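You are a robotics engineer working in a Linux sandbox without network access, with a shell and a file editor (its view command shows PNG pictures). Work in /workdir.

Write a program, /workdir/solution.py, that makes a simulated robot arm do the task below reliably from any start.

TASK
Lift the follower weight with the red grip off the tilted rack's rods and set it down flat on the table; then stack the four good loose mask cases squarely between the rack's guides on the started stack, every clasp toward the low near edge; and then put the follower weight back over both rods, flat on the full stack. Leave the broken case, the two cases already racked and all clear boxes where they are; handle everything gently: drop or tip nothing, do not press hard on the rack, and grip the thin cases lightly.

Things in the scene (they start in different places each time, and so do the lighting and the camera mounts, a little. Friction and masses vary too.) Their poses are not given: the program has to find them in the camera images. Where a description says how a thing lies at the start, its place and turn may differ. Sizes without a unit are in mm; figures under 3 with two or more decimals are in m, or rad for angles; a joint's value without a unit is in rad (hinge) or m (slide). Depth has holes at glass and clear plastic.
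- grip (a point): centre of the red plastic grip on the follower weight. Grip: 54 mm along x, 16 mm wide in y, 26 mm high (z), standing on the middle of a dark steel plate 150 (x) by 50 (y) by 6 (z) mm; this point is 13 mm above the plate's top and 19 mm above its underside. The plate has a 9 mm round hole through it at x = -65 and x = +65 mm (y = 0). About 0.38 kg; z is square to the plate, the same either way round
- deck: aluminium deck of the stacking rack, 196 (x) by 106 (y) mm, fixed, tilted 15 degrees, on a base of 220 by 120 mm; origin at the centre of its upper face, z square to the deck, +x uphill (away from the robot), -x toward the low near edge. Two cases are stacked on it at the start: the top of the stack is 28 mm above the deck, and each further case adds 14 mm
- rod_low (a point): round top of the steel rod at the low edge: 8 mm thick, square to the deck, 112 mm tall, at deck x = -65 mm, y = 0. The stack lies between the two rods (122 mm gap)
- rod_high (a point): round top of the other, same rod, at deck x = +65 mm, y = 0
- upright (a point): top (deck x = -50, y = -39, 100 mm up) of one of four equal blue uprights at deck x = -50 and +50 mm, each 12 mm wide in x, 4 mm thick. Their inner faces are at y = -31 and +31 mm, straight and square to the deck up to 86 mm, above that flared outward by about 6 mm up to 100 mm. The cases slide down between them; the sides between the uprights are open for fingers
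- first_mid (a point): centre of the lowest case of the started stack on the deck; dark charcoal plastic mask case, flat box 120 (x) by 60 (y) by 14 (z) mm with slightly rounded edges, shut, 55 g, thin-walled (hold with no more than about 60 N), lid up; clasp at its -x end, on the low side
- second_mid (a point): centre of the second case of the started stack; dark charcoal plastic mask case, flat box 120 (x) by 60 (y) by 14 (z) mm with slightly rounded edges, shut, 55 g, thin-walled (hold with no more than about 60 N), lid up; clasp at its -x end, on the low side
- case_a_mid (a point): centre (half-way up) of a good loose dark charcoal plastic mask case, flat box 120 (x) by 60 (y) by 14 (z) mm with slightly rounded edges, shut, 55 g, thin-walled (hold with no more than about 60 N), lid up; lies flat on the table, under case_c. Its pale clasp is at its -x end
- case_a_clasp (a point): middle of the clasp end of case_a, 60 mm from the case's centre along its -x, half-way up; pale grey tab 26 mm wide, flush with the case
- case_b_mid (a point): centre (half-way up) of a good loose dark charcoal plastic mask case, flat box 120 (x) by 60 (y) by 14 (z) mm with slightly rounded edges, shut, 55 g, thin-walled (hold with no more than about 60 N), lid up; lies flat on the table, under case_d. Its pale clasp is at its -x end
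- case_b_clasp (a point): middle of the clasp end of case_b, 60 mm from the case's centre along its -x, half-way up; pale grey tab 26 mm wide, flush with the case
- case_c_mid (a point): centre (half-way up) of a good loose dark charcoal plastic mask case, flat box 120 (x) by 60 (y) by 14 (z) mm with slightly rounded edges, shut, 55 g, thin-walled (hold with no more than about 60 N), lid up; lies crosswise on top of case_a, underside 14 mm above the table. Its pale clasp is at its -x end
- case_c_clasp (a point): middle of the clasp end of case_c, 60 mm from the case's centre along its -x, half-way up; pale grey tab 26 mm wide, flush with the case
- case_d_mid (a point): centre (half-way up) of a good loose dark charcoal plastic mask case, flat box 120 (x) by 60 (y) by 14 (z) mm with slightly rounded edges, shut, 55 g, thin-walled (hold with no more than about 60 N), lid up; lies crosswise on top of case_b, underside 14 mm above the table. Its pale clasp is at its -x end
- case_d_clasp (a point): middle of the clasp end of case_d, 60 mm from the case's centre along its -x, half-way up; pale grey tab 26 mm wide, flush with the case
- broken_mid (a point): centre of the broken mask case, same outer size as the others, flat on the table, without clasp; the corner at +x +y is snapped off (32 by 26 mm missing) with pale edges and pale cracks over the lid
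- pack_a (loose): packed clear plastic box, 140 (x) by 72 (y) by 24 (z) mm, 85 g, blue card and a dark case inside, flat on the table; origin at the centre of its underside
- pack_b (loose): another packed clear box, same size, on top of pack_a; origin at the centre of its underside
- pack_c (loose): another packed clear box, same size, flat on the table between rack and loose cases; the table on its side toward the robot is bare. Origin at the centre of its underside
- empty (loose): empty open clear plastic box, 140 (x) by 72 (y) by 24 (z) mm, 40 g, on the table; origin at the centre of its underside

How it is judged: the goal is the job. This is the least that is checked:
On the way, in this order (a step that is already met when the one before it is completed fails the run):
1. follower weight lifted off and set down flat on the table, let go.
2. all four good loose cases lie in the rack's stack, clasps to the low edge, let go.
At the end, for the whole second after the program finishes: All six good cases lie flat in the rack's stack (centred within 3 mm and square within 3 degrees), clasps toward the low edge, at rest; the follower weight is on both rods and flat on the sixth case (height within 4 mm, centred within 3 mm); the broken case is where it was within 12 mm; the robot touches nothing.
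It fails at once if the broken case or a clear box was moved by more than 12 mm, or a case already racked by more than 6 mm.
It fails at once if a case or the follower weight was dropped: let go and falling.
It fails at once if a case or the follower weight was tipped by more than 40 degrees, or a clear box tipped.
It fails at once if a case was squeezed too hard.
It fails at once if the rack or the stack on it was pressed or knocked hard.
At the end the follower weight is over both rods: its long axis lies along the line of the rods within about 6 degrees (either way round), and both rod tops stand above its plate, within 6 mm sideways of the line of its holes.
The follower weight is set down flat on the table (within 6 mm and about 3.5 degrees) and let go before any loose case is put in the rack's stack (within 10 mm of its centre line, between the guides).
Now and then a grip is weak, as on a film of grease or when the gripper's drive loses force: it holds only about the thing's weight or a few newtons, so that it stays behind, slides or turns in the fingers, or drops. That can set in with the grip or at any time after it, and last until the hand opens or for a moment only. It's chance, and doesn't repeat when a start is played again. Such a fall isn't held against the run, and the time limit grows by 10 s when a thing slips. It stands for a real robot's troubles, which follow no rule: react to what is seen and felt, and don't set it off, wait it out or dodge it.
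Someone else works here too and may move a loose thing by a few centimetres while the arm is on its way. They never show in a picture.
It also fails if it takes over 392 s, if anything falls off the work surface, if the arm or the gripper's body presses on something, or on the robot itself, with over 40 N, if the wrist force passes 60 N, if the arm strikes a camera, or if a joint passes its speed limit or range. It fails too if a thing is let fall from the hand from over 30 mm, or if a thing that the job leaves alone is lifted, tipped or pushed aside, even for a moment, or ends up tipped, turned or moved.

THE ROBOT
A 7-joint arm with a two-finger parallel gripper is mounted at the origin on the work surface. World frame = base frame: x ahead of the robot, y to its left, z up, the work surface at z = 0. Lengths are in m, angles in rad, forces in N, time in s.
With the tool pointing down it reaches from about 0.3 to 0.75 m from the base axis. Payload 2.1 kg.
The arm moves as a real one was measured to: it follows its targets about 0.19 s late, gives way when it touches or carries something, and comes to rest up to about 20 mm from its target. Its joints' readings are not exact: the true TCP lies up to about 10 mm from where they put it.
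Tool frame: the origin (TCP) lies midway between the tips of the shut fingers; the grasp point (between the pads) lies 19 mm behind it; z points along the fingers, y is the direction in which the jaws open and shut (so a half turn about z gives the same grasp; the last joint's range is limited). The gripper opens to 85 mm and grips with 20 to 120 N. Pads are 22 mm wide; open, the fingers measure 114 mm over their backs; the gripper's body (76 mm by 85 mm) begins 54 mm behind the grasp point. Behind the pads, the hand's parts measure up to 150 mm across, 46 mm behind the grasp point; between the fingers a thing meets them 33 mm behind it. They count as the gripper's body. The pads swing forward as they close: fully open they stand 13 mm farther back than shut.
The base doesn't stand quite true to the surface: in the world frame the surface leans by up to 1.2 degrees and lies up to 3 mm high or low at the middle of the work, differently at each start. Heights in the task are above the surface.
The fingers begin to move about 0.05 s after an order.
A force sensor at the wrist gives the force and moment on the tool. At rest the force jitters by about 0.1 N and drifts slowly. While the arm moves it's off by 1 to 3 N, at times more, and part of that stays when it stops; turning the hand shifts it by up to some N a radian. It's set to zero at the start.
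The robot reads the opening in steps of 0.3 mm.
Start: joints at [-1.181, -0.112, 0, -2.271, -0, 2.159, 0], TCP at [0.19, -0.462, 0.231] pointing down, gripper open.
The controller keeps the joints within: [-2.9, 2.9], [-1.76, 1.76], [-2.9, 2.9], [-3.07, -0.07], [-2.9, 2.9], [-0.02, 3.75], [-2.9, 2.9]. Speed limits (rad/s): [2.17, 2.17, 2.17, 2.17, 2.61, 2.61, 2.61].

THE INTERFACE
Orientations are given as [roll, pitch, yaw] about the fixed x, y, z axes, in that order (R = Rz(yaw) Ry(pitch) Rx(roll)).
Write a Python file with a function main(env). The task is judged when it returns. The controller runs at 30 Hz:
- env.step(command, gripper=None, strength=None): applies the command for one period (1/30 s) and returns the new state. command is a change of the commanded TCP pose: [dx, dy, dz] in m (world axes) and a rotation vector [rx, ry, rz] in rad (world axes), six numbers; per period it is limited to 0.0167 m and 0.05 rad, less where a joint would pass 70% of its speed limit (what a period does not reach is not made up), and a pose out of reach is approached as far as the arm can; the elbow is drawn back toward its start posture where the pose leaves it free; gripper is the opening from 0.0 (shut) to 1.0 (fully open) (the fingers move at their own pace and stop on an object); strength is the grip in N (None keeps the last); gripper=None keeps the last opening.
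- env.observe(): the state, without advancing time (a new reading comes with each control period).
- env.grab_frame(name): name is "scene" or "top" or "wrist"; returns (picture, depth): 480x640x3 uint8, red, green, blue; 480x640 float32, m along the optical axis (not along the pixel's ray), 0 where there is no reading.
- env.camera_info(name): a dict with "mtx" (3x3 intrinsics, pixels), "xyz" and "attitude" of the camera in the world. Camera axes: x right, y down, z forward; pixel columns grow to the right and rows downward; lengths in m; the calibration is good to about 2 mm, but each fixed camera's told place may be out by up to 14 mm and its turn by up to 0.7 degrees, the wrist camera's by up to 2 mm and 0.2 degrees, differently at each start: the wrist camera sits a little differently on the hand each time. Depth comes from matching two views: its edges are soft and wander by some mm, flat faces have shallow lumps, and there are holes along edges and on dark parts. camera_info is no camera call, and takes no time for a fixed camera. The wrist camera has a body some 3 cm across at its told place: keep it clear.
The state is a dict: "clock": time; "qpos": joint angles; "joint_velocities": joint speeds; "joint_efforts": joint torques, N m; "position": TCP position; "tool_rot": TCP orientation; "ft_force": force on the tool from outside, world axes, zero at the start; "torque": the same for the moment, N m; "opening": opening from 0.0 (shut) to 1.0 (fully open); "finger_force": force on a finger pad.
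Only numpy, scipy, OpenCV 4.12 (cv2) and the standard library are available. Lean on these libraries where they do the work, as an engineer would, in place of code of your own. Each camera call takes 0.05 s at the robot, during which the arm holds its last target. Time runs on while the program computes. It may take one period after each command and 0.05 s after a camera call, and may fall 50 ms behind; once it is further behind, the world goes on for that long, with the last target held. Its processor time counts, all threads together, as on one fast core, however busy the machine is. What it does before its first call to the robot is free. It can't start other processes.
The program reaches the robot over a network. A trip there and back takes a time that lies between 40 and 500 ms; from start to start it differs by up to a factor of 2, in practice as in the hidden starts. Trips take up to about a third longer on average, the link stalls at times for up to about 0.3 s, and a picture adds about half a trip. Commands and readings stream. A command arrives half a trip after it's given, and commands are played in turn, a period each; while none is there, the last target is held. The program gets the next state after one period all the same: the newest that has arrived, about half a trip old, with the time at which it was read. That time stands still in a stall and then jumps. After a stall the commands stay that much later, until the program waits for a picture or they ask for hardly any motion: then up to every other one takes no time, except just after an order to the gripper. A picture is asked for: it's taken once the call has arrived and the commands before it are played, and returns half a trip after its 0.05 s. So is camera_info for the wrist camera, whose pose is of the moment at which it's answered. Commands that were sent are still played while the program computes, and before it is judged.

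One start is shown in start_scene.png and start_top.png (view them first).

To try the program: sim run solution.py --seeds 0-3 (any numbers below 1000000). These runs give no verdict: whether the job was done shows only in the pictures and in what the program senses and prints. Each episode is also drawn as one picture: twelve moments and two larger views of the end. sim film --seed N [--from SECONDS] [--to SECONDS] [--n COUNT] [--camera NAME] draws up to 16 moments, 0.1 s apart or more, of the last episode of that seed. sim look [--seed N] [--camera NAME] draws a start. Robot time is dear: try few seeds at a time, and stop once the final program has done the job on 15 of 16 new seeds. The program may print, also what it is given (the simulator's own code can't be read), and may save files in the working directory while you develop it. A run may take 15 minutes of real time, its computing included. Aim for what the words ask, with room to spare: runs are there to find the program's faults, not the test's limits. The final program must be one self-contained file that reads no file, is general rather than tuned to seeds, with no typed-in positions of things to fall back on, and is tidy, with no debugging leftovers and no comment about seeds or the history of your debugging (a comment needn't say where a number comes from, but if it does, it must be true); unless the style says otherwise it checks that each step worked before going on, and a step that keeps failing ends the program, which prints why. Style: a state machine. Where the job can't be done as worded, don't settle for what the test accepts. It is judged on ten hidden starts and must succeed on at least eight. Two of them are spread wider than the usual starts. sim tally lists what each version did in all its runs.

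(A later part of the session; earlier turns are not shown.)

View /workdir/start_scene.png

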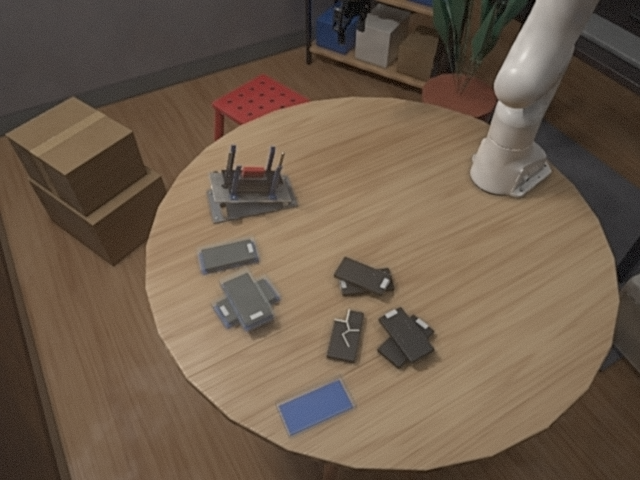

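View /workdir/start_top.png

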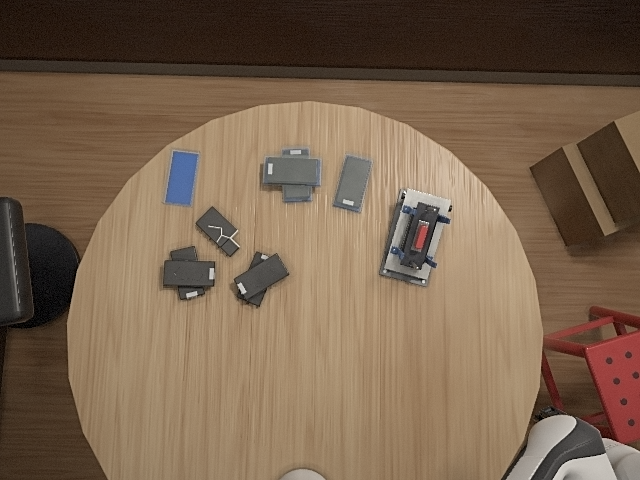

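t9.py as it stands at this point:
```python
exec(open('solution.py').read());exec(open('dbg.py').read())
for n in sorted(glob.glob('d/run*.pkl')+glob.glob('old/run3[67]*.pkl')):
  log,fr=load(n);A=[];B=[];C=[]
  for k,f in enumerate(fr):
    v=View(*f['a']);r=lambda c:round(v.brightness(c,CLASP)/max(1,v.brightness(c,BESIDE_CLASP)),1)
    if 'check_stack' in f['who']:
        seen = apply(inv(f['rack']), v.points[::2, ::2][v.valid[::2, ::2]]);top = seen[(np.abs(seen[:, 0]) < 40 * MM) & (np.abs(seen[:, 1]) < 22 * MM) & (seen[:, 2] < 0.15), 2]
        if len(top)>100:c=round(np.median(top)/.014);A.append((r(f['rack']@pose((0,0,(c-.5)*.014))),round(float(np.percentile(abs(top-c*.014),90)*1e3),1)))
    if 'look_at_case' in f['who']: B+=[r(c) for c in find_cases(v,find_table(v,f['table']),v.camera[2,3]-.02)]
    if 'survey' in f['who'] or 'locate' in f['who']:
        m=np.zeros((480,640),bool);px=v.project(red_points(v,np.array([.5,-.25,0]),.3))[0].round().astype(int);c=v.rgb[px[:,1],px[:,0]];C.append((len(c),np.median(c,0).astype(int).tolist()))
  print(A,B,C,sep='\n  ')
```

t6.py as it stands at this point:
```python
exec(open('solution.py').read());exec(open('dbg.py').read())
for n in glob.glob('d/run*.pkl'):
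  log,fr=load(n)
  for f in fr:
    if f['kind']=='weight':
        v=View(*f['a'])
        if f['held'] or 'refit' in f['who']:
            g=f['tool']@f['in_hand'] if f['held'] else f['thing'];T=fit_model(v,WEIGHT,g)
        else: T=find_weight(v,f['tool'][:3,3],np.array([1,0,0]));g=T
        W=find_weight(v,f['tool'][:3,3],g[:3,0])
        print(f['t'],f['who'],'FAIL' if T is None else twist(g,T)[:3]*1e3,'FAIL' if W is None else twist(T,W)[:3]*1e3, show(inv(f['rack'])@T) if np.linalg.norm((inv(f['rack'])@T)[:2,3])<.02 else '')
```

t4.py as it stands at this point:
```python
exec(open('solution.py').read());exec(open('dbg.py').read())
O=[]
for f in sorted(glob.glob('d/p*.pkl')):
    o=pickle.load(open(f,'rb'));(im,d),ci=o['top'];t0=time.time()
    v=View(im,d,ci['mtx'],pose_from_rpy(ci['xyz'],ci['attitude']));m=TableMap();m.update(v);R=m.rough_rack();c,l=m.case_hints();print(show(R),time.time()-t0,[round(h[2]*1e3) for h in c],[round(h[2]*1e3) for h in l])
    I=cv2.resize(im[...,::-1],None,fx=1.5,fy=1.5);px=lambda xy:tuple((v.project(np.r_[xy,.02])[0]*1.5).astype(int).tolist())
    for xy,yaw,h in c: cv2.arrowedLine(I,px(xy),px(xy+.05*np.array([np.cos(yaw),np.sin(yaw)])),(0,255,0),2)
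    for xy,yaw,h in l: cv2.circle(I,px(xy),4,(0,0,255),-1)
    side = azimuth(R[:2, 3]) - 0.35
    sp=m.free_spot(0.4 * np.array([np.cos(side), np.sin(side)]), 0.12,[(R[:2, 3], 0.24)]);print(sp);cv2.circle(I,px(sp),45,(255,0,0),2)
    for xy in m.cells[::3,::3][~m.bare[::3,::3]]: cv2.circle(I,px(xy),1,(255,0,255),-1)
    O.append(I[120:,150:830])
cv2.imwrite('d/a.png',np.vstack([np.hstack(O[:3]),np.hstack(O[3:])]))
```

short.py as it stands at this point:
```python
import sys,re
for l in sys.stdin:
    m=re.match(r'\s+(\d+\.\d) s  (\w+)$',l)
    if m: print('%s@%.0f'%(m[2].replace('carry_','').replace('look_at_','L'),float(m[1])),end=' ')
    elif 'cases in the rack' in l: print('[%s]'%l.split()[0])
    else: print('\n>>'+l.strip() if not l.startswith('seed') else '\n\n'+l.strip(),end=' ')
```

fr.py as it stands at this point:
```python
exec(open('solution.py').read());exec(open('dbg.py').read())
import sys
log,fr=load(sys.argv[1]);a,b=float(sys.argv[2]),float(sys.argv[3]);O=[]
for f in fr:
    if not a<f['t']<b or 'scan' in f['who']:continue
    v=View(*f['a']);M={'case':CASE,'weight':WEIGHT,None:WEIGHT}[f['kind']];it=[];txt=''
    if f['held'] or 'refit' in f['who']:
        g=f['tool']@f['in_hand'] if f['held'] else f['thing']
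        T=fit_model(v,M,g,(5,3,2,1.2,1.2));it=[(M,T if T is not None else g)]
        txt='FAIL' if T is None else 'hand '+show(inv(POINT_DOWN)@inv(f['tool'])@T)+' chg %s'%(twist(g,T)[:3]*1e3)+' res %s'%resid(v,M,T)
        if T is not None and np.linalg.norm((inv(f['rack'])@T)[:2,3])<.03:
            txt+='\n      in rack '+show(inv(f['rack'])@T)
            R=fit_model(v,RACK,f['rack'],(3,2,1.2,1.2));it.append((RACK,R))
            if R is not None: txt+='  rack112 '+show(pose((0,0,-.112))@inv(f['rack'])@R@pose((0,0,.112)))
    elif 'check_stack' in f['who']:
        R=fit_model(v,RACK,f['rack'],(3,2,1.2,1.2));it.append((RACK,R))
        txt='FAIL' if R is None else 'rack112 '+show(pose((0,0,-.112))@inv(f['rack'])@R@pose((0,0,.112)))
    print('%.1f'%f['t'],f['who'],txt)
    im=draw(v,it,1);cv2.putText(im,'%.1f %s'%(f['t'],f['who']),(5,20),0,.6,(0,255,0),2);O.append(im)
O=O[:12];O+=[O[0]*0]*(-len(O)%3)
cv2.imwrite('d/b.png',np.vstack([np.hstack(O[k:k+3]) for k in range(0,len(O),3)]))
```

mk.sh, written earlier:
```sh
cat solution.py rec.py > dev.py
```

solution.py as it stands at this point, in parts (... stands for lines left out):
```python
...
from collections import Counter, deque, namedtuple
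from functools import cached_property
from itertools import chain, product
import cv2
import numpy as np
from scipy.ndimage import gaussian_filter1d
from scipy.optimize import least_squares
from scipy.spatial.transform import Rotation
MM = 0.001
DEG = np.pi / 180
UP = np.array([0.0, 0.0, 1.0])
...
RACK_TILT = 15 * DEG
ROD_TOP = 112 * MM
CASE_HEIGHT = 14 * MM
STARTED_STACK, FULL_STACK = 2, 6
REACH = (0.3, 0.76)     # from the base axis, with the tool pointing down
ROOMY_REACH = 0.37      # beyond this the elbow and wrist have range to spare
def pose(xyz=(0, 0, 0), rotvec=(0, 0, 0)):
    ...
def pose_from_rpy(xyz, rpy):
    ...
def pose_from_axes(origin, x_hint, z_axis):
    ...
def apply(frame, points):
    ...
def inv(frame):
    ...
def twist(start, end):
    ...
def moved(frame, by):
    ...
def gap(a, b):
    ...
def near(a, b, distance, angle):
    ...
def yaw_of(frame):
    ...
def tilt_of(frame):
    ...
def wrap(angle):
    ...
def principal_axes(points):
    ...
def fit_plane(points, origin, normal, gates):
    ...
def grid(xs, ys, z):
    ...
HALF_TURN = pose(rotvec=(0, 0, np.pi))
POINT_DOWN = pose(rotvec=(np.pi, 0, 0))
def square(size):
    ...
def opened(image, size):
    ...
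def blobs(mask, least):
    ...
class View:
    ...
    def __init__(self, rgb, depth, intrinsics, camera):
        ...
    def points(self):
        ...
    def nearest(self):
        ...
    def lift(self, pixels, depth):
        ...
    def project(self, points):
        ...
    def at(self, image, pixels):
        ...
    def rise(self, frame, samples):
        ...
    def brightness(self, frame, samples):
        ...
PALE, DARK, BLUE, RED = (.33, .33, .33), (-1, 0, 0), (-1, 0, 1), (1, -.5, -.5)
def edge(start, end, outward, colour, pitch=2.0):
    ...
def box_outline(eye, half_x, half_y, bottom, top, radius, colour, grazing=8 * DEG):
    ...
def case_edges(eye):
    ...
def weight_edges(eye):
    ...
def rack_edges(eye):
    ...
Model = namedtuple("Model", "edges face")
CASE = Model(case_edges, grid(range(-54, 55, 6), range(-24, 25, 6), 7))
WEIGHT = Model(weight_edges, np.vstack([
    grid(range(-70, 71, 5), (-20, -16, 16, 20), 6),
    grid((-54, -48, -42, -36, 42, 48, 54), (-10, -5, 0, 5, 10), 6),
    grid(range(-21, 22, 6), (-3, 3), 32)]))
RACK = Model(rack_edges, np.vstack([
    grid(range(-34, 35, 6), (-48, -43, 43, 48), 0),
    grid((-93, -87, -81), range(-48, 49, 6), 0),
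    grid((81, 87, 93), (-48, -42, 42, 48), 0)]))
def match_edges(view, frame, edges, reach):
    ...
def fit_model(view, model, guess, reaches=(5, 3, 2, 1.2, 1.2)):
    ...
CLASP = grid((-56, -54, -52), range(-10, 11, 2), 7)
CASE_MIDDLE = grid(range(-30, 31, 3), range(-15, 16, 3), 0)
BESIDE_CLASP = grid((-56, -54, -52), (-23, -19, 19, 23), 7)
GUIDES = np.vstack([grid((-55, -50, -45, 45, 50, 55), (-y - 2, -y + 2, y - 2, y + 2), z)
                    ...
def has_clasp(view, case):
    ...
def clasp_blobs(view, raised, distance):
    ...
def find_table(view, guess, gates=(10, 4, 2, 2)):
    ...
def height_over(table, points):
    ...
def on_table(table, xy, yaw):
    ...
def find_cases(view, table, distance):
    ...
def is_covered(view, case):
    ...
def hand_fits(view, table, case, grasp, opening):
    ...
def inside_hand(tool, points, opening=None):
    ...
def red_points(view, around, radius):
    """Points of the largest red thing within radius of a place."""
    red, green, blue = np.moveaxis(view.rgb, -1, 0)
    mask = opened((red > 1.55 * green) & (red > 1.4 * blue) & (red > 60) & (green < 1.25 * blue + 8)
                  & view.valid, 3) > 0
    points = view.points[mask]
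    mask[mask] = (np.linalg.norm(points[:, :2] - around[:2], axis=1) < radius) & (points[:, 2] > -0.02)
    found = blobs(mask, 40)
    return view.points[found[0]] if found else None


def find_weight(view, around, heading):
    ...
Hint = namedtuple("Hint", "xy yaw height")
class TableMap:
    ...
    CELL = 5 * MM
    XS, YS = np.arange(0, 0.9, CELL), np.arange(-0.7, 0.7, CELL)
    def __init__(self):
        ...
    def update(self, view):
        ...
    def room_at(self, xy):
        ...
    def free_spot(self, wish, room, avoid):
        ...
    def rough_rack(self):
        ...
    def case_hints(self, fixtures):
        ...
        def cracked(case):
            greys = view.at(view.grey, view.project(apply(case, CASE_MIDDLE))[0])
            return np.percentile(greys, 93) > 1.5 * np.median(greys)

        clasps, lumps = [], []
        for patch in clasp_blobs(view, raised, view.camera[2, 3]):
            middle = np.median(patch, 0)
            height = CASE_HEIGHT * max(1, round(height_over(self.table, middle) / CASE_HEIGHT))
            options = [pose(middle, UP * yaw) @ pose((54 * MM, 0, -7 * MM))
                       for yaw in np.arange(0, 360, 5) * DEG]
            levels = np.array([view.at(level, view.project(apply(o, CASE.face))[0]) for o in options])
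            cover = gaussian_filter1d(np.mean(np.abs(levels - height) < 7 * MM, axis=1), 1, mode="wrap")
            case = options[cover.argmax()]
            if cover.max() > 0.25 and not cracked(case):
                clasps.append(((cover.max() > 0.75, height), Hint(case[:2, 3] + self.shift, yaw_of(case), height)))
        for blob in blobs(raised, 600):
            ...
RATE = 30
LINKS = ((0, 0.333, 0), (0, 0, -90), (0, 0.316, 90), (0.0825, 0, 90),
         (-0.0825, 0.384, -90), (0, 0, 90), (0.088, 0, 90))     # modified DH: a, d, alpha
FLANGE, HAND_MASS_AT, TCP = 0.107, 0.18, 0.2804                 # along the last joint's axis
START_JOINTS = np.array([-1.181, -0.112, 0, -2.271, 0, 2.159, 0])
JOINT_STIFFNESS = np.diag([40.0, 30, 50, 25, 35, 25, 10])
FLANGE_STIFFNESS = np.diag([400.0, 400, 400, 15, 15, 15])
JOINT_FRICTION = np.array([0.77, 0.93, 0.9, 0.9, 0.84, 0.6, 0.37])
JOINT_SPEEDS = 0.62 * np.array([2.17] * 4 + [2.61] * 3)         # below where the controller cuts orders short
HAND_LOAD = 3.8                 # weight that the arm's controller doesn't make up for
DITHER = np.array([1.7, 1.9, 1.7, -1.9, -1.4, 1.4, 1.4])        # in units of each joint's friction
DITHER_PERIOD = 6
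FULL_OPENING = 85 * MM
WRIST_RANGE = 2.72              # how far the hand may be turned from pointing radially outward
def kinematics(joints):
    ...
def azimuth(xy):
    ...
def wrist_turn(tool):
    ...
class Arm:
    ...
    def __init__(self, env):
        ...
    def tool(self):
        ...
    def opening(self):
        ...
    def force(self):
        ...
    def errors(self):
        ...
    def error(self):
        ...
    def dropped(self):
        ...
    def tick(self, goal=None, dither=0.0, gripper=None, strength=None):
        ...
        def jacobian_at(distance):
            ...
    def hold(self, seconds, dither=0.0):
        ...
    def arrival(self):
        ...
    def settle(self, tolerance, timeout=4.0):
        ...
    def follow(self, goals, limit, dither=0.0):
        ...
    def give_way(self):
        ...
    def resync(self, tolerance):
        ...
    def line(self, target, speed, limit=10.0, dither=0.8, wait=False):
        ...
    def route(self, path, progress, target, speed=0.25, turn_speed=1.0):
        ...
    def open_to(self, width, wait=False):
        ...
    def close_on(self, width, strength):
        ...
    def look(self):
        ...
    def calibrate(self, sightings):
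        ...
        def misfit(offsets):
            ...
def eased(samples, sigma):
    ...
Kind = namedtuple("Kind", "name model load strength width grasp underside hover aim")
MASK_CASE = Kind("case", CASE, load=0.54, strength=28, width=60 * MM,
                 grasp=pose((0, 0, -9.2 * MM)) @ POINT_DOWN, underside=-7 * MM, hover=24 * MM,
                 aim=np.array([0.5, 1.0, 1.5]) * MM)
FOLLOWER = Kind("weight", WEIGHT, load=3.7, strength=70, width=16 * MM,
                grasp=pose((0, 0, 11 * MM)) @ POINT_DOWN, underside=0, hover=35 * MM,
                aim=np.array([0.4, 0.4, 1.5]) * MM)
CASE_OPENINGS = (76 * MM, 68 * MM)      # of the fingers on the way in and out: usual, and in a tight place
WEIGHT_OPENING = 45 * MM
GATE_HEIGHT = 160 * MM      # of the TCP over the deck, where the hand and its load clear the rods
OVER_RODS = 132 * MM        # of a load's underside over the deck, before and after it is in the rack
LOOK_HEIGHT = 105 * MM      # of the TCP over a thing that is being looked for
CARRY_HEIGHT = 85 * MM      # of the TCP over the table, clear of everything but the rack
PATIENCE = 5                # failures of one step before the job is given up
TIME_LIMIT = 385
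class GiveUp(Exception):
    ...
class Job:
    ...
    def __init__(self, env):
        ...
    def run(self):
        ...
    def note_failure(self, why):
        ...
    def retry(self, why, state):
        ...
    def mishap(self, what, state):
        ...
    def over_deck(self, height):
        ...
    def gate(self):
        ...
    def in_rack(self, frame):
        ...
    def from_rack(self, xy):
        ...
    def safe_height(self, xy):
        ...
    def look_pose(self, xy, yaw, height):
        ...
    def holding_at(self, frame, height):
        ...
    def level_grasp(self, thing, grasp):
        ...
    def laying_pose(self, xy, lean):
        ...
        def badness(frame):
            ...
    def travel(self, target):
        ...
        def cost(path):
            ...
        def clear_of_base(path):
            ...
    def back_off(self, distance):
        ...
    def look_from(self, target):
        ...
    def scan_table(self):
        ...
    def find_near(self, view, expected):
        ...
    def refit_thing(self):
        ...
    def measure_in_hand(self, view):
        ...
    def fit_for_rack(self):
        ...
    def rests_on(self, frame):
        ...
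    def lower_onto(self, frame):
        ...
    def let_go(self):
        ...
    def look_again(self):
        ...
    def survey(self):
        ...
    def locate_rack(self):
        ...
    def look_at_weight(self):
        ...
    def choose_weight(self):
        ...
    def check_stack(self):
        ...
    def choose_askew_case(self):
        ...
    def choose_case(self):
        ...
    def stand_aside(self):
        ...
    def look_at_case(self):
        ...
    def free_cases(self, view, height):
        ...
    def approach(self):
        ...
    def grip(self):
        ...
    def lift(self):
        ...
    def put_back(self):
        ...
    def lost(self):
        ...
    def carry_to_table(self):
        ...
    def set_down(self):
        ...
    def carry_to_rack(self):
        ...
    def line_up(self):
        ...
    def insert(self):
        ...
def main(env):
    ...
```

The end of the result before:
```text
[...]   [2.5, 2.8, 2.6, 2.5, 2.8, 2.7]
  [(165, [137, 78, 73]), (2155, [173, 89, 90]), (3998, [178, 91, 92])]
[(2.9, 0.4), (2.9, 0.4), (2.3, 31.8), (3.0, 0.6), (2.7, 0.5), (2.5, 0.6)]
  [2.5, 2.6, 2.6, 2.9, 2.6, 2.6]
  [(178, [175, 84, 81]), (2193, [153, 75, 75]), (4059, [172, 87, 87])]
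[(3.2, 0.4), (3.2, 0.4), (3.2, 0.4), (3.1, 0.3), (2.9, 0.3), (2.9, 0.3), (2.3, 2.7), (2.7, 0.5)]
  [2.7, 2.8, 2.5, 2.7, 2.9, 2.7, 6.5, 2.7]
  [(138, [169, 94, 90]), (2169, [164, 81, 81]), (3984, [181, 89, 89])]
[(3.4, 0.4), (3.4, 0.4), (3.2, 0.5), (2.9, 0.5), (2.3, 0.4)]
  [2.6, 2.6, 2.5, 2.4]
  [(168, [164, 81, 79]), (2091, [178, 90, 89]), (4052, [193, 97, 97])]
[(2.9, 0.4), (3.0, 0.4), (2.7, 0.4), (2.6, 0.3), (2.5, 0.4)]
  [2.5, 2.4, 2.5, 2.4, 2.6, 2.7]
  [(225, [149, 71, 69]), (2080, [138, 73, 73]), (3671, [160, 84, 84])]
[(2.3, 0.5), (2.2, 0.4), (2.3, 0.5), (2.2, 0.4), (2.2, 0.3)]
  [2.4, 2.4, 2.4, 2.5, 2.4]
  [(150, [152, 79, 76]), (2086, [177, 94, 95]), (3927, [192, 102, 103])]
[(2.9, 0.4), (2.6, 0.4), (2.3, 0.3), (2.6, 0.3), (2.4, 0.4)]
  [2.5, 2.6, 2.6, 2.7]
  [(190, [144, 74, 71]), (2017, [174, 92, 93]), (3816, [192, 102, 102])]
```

```bash
cd /workdir; python3 - <<'E'
exec(open('ed.py').read())
between("    mask = opened((red > 1.55","    points = view.points[mask]","""    redness = red - green - 1.5 * (green - blue)        # about nil on wood
    mask = opened((redness > np.maximum(22, 0.18 * red)) & (red > 1.3 * np.maximum(green, blue))
                  & view.valid, 3) > 0
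""")
rep("""                clasps.append(((cover.max() > 0.75, height), Hint(case[:2, 3] + self.shift, yaw_of(case), height)))
""","""                rank = (cover.max() > 0.75, height)
                clasps.append((rank, Hint(case[:2, 3] + self.shift, yaw_of(case), height)))
""")
save()
E
python3 t9.py | grep '\])'; python3 t6.py | grep -c FAIL; python3 t4.py 2>&1 | tail -1
mv d/run* old/; sh mk.sh
cat > inj2.py <<'E'

_lift = Job.lift; _lu = Job.line_up; _n = Counter()
def lift(s):
    _n[s.kind.name] += 1
    if (s.kind.name, _n[s.kind.name]) in (('case', 1), ('weight', 2)):
        builtins.print('INJECT weak feel'); k = s.kind; lk = s.arm.look
        def look():
            v = lk(); s.arm.state = dict(s.arm.state, finger_force=2.); return v
        s.arm.look = look; r = _lift(s); del s.arm.look; return r
    return _lift(s)
def line_up(s):
    if s.stacked in (3, 6) and not _n[s.stacked]:
        _n[s.stacked] = 1; builtins.print('INJECT aim error'); s.nudge = np.array([.0035, .0015, 0]) * (1 if s.stacked == 3 else -1)
    return _lu(s)
Job.lift = lift; Job.line_up = line_up
E
(cat dev.py inj.py inj2.py; echo "PLAN=[]") > devA.py
(cat dev.py inj.py; echo "PLAN=[('carry_to_rack','case',1,80),('line_up','weight',1,5)]") > devB.py
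(sim run devA.py --seeds 10-11 > oA.txt &  sim run devB.py --seeds 9,12 > oB.txt; wait); cat oA.txt oB.txt | python3 short.py
```

```text
  [(240, [163, 90, 85]), (2424, [164, 93, 93]), (4189, [176, 98, 98])]
  [(215, [132, 78, 73]), (2377, [172, 90, 90]), (4361, [177, 92, 92])]
  [(237, [167, 85, 82]), (2397, [152, 75, 75]), (4460, [171, 87, 87])]
  [(217, [151, 96, 91]), (2383, [163, 81, 82]), (4293, [179, 89, 89])]
  [(236, [154, 82, 80]), (2307, [177, 90, 89]), (4474, [193, 97, 97])]
  [(280, [141, 71, 69]), (2301, [138, 73, 73]), (4391, [160, 85, 85])]
  [(206, [148, 80, 77]), (2330, [176, 94, 95]), (4279, [191, 102, 103])]
  [(233, [138, 74, 71]), (2310, [173, 93, 93]), (4269, [191, 102, 102])]
0
TypeError: TableMap.case_hints() missing 1 required positional argument: 'fixtures'


seed 10: ran (233.67 s, 0.45 s of it while the program computed) 
>>peaks (forces smoothed over 0.04 s; joint_speed as a share of its limit): {'wrist_N': 8.58, 'joint_speed': 0.44} 
>>printed: 
>>lag 14 survey@0 locate_rack@0 choose_weight@8 approach@8 grip@14 lift@15 to_table@19 set_down@22 Lweight@27 check_stack@30 [2]
choose_case@32 Lcase@32 approach@36 grip@42 lift@43 
>>INJECT weak feel 
>>the case didn't come up cleanly put_back@44 Lcase@49 approach@51 grip@56 lift@57 to_rack@59 line_up@61 insert@65 check_stack@71 [3]
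choose_case@75 Lcase@75 approach@79 grip@85 lift@86 to_rack@88 line_up@91 
>>INJECT aim error insert@94 
>>the case didn't go down onto the stack line_up@99 
>>the case has shifted in the fingers to_table@100 set_down@104 Lcase@109 approach@111 grip@117 lift@118 to_rack@119 line_up@122 insert@125 check_stack@132 [4]
choose_case@135 Lcase@135 approach@141 grip@146 lift@147 to_rack@149 line_up@153 insert@156 check_stack@162 [5]
choose_case@165 Lcase@165 approach@169 grip@174 lift@175 to_rack@177 line_up@180 insert@183 check_stack@189 [6]
Lweight@192 choose_weight@195 approach@195 grip@201 lift@201 
>>INJECT weak feel 
>>the weight didn't come up cleanly put_back@203 Lweight@208 choose_weight@210 approach@210 grip@215 lift@216 to_rack@217 line_up@220 
>>INJECT aim error insert@224 Lweight@229 
>>Done: six cases are stacked and the follower weight lies on them. 
>>/workdir/d/run5543858.pkl wall 490 offsets [ 0.   0.8 -1.9 -3.2  9.9 -8.   0.2] 

seed 11: ran (204.08 s, 0.35 s of it while the program computed) 
>>peaks (forces smoothed over 0.04 s; joint_speed as a share of its limit): {'wrist_N': 5.41, 'joint_speed': 0.54} 
>>printed: 
>>lag 14 survey@0 locate_rack@0 choose_weight@8 approach@8 grip@13 lift@14 to_table@18 set_down@21 Lweight@26 check_stack@28 [2]
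choose_case@31 Lcase@31 approach@37 grip@42 lift@43 
>>INJECT weak feel 
>>the case didn't come up cleanly put_back@45 Lcase@49 approach@51 grip@57 lift@57 to_rack@59 line_up@63 insert@66 check_stack@73 [3]
choose_case@76 Lcase@76 approach@80 grip@86 lift@87 to_rack@88 line_up@92 
>>INJECT aim error insert@95 check_stack@102 [4]
choose_case@105 Lcase@105 approach@110 grip@115 lift@116 to_rack@118 line_up@121 insert@124 check_stack@130 [5]
choose_case@133 Lcase@133 approach@138 grip@143 lift@144 to_rack@146 line_up@150 insert@152 check_stack@159 [6]
Lweight@161 choose_weight@164 approach@164 grip@170 lift@171 
>>INJECT weak feel 
>>the weight didn't come up cleanly put_back@172 Lweight@177 choose_weight@179 approach@179 grip@184 lift@185 to_rack@187 line_up@189 
>>INJECT aim error insert@194 Lweight@200 
>>Done: six cases are stacked and the follower weight lies on them. 
>>/workdir/d/run5449472.pkl wall 395 offsets [ 0.  -0.5 -0.9 -3.7 17.1 -9.7 -3.5] 

seed 10 drawn, picture: /workdir/pics/film_27_10.png 

seed 11 drawn, picture: /workdir/pics/film_27_11.png 
>>2 run 

seed 9: ran (201.31 s, 0.63 s of it while the program computed) 
>>peaks (forces smoothed over 0.04 s; joint_speed as a share of its limit): {'wrist_N': 6.55, 'joint_speed': 0.61} 
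>>printed: 
>>lag 13 survey@0 locate_rack@0 choose_weight@8 approach@8 grip@13 lift@14 to_table@18 set_down@21 Lweight@27 check_stack@29 [2]
choose_case@32 Lcase@32 approach@36 grip@42 lift@43 to_rack@44 
>>INJECT ('carry_to_rack', 'case') 47.1167 lost@48 
>>the case slipped out of the fingers Lcase@49 approach@51 grip@58 lift@59 to_rack@61 line_up@63 insert@67 check_stack@74 [3]
choose_case@77 Lcase@77 approach@81 grip@86 lift@87 
>>the case didn't come up cleanly put_back@89 Lcase@93 approach@95 grip@100 lift@101 to_rack@103 line_up@106 insert@109 check_stack@115 [4]
choose_case@118 Lcase@118 approach@122 grip@128 lift@129 to_rack@131 line_up@134 insert@137 check_stack@143 [5]
choose_case@146 Lcase@146 approach@151 grip@156 lift@157 to_rack@159 line_up@163 insert@166 check_stack@172 [6]
Lweight@175 choose_weight@178 approach@178 grip@183 lift@184 to_rack@186 line_up@188 
>>INJECT ('line_up', 'weight') 188.1833 lost@189 
>>the weight slipped out of the fingers Lweight@190 
>>the weight isn't to be seen with its grip up Lweight@192 
>>the weight isn't to be seen with its grip up Lweight@194 
>>the weight isn't to be seen with its grip up Lweight@196 
>>the weight isn't to be seen with its grip up Lweight@198 
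>>the weight isn't to be seen with its grip up 
>>Stopped: the weight isn't to be seen with its grip up, 5 times. 
>>/workdir/d/run5435810.pkl wall 382 offsets [ 0.   0.8  0.7  1.2 23.2 -6.   0.7] 

seed 12: ran (225.82 s, 0.57 s of it while the program computed) 
>>peaks (forces smoothed over 0.04 s; joint_speed as a share of its limit): {'wrist_N': 6.56, 'joint_speed': 0.56} 
>>printed: 
>>lag 12 survey@0 locate_rack@0 choose_weight@8 approach@8 grip@13 lift@13 to_table@17 set_down@20 Lweight@25 check_stack@27 [2]
choose_case@30 Lcase@30 approach@34 grip@40 lift@41 to_rack@42 
>>INJECT ('carry_to_rack', 'case') 44.8667 lost@46 
>>the case slipped out of the fingers check_stack@46 [2]
choose_case@49 Lcase@49 approach@52 grip@58 lift@59 to_rack@61 line_up@64 insert@66 check_stack@73 [3]
choose_case@76 Lcase@76 approach@80 grip@85 lift@85 to_rack@87 line_up@90 insert@93 check_stack@99 [4]
choose_case@102 Lcase@102 approach@105 grip@111 lift@112 to_rack@114 line_up@116 insert@119 check_stack@125 [5]
choose_case@127 Lcase@127 approach@131 grip@137 lift@138 to_rack@140 line_up@143 insert@145 check_stack@151 [6]
Lweight@153 choose_weight@156 approach@156 grip@161 lift@162 to_rack@164 line_up@166 
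>>INJECT ('line_up', 'weight') 165.9833 lost@167 
>>the weight slipped out of the fingers Lweight@167 choose_weight@170 approach@170 grip@174 lift@175 to_table@178 set_down@181 Lweight@186 choose_weight@187 approach@187 grip@194 lift@194 
>>the weight didn't come up cleanly put_back@196 Lweight@199 choose_weight@201 approach@201 grip@207 lift@208 to_rack@210 line_up@212 insert@216 Lweight@222 
>>Done: six cases are stacked and the follower weight lies on them. 
>>/workdir/d/run5486081.pkl wall 432 offsets [-0.  -0.7  2.2  8.5 28.9 -7.8  0.7] 

seed 9 drawn, picture: /workdir/pics/film_25_9.png 

seed 12 drawn, picture: /workdir/pics/film_25_12.png 
>>2 run 
Traceback (most recent call last):
  File "/workdir/t6.py", line 11, in <module>
    print(f['t'],f['who'],'FAIL' if T is None else twist(g,T)[:3]*1e3,'FAIL' if W is None else twist(T,W)[:3]*1e3, show(inv(f['rack'])@T) if np.linalg.norm((inv(f['rack'])@T)[:2,3])<.02 else '')
                                                                                                                                                             ~~~~~~~~~~~~~~^~
ValueError: matmul: Input operand 1 does not have enough dimensions (has 0, gufunc core with signature (n?,k),(k,m?)->(n?,m?) requires 1)
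```

```bash
cd /workdir; python3 fr.py d/run5486081.pkl 167 200 2>/dev/null| cut -c1-130; cp d/b.png d/c.png; python3 fr.py d/run5435810.pkl 85 94 2>/dev/null| cut -c1-130;  python3 fr.py d/run5435810.pkl 188 200 2>/dev/null| cut -c1-130; python3 - <<'E'
exec(open('solution.py').read());exec(open('dbg.py').read())
for n,a,b in (('d/run5486081.pkl',194,197),('d/run5435810.pkl',86.5,90)):
    print([round(l[0]['finger_force']) for l in load(n)[0] if a<l[0]['clock']<b][::2])
E
```

View /workdir/d/b.png

```text
169.5 look_from<look_at_weight 
171.8 refit_thing<approach hand p [ -0.28   0.77 -47.26] rpy [0.   4.09 0.08] chg [-0.63 -0.3  -0.16] res [ 0.02   nan  0.16  0.09
      in rack p [-26.13   3.63 102.35] rpy [-0.1  14.09  1.12]  rack112 p [-0.1  -0.7  -0.04] rpy [ 0.   -0.02 -0.04]
174.5 refit_thing<approach hand p [ -0.79   0.42 -12.04] rpy [0.06 3.96 0.12] chg [-0.1   0.13 -0.  ] res [ 0.01   nan  0.04  0.08
      in rack p [-26.27   3.7  102.37] rpy [-0.06 14.03  1.17]
177.9 lift<run hand p [ -0.81   0.38 -12.27] rpy [-0.05  3.9   0.04] chg [ 0.23  0.31 -0.53] res [ 0.02   nan  0.12  0.08 -0.33  0
      in rack p [-23.53   3.46 154.18] rpy [-0.27 13.8   1.12]
181.5 set_down<run hand p [ -0.8    0.45 -12.24] rpy [-0.03  3.91  0.06] chg [0.06 0.04 0.04] res [ 0.01   nan  0.19  0.13 -0.46  
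184.3 lower_onto<set_down hand p [ -0.8    0.42 -12.23] rpy [-0.12  3.99  0.04] chg [-0.02 -0.01  0.04] res [ 0.01   nan  0.28  0.
187.4 look_from<look_at_weight 
189.7 refit_thing<approach hand p [ -0.84  -0.87 -46.65] rpy [ 0.1   0.12 -0.09] chg [-1.07  0.51 -0.39] res [ 0.07  0.55  0.21  0
192.4 refit_thing<approach hand p [  3.83   0.03 -11.98] rpy [0.14 0.12 0.08] chg [ 2.27 -3.6  -0.03] res [-0.01   nan  0.22  0.18
198.0 lower_onto<put_back hand p [ -0.3    0.39 -11.91] rpy [-0.1  -0.01 -0.06] chg [ 0.18  0.45 -0.92] res [ 0.02   nan  0.26  0.
86.3 refit_thing<approach hand p [-1.38 -0.78  8.14] rpy [-0.05  0.29 -0.1 ] chg [-0.07 -0.    0.06] res [-0.03   nan  0.02  0.01 
88.8 lift<run hand p [-1.36  1.45  8.05] rpy [-0.07  0.32  0.09] chg [ 1.81  0.82 -1.16] res [-0.03   nan  0.28  0.09  0.    0.07 
91.8 lower_onto<put_back hand p [-1.24  1.29  8.37] rpy [-0.11  0.54 -0.02] chg [-0.19 -0.07  0.34] res [-0.05   nan -0.07 -0.02 -
189.2 line_up<run FAIL
192.1 look_from<look_at_weight 
194.0 look_from<look_at_weight 
195.8 look_from<look_at_weight 
197.8 look_from<look_at_weight 
199.6 look_from<look_at_weight 
[3, 53, 69, 69, 69, 69, 69, 69, 69, 69, 68, 68, 68, 68, 68, 68, 68, 68, 68, 68, 68, 68, 68, 68, 68, 68, 68, 68, 68, 68, 68, 68, 68, 68, 68, 68, 68, 68, 68, 68, 68, 68, 68, 68, 68]
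[0, 0, 0, 0, 0, 0, 0, 0, 0, 31, 31, 31, 12, 10, 10, 10, 10, 10, 10, 10, 10, 10, 10, 10, 10, 10, 10, 10, 10, 10, 10, 10, 10, 10, 10, 10, 10, 10, 10, 10, 10, 10, 10, 10, 10]
```

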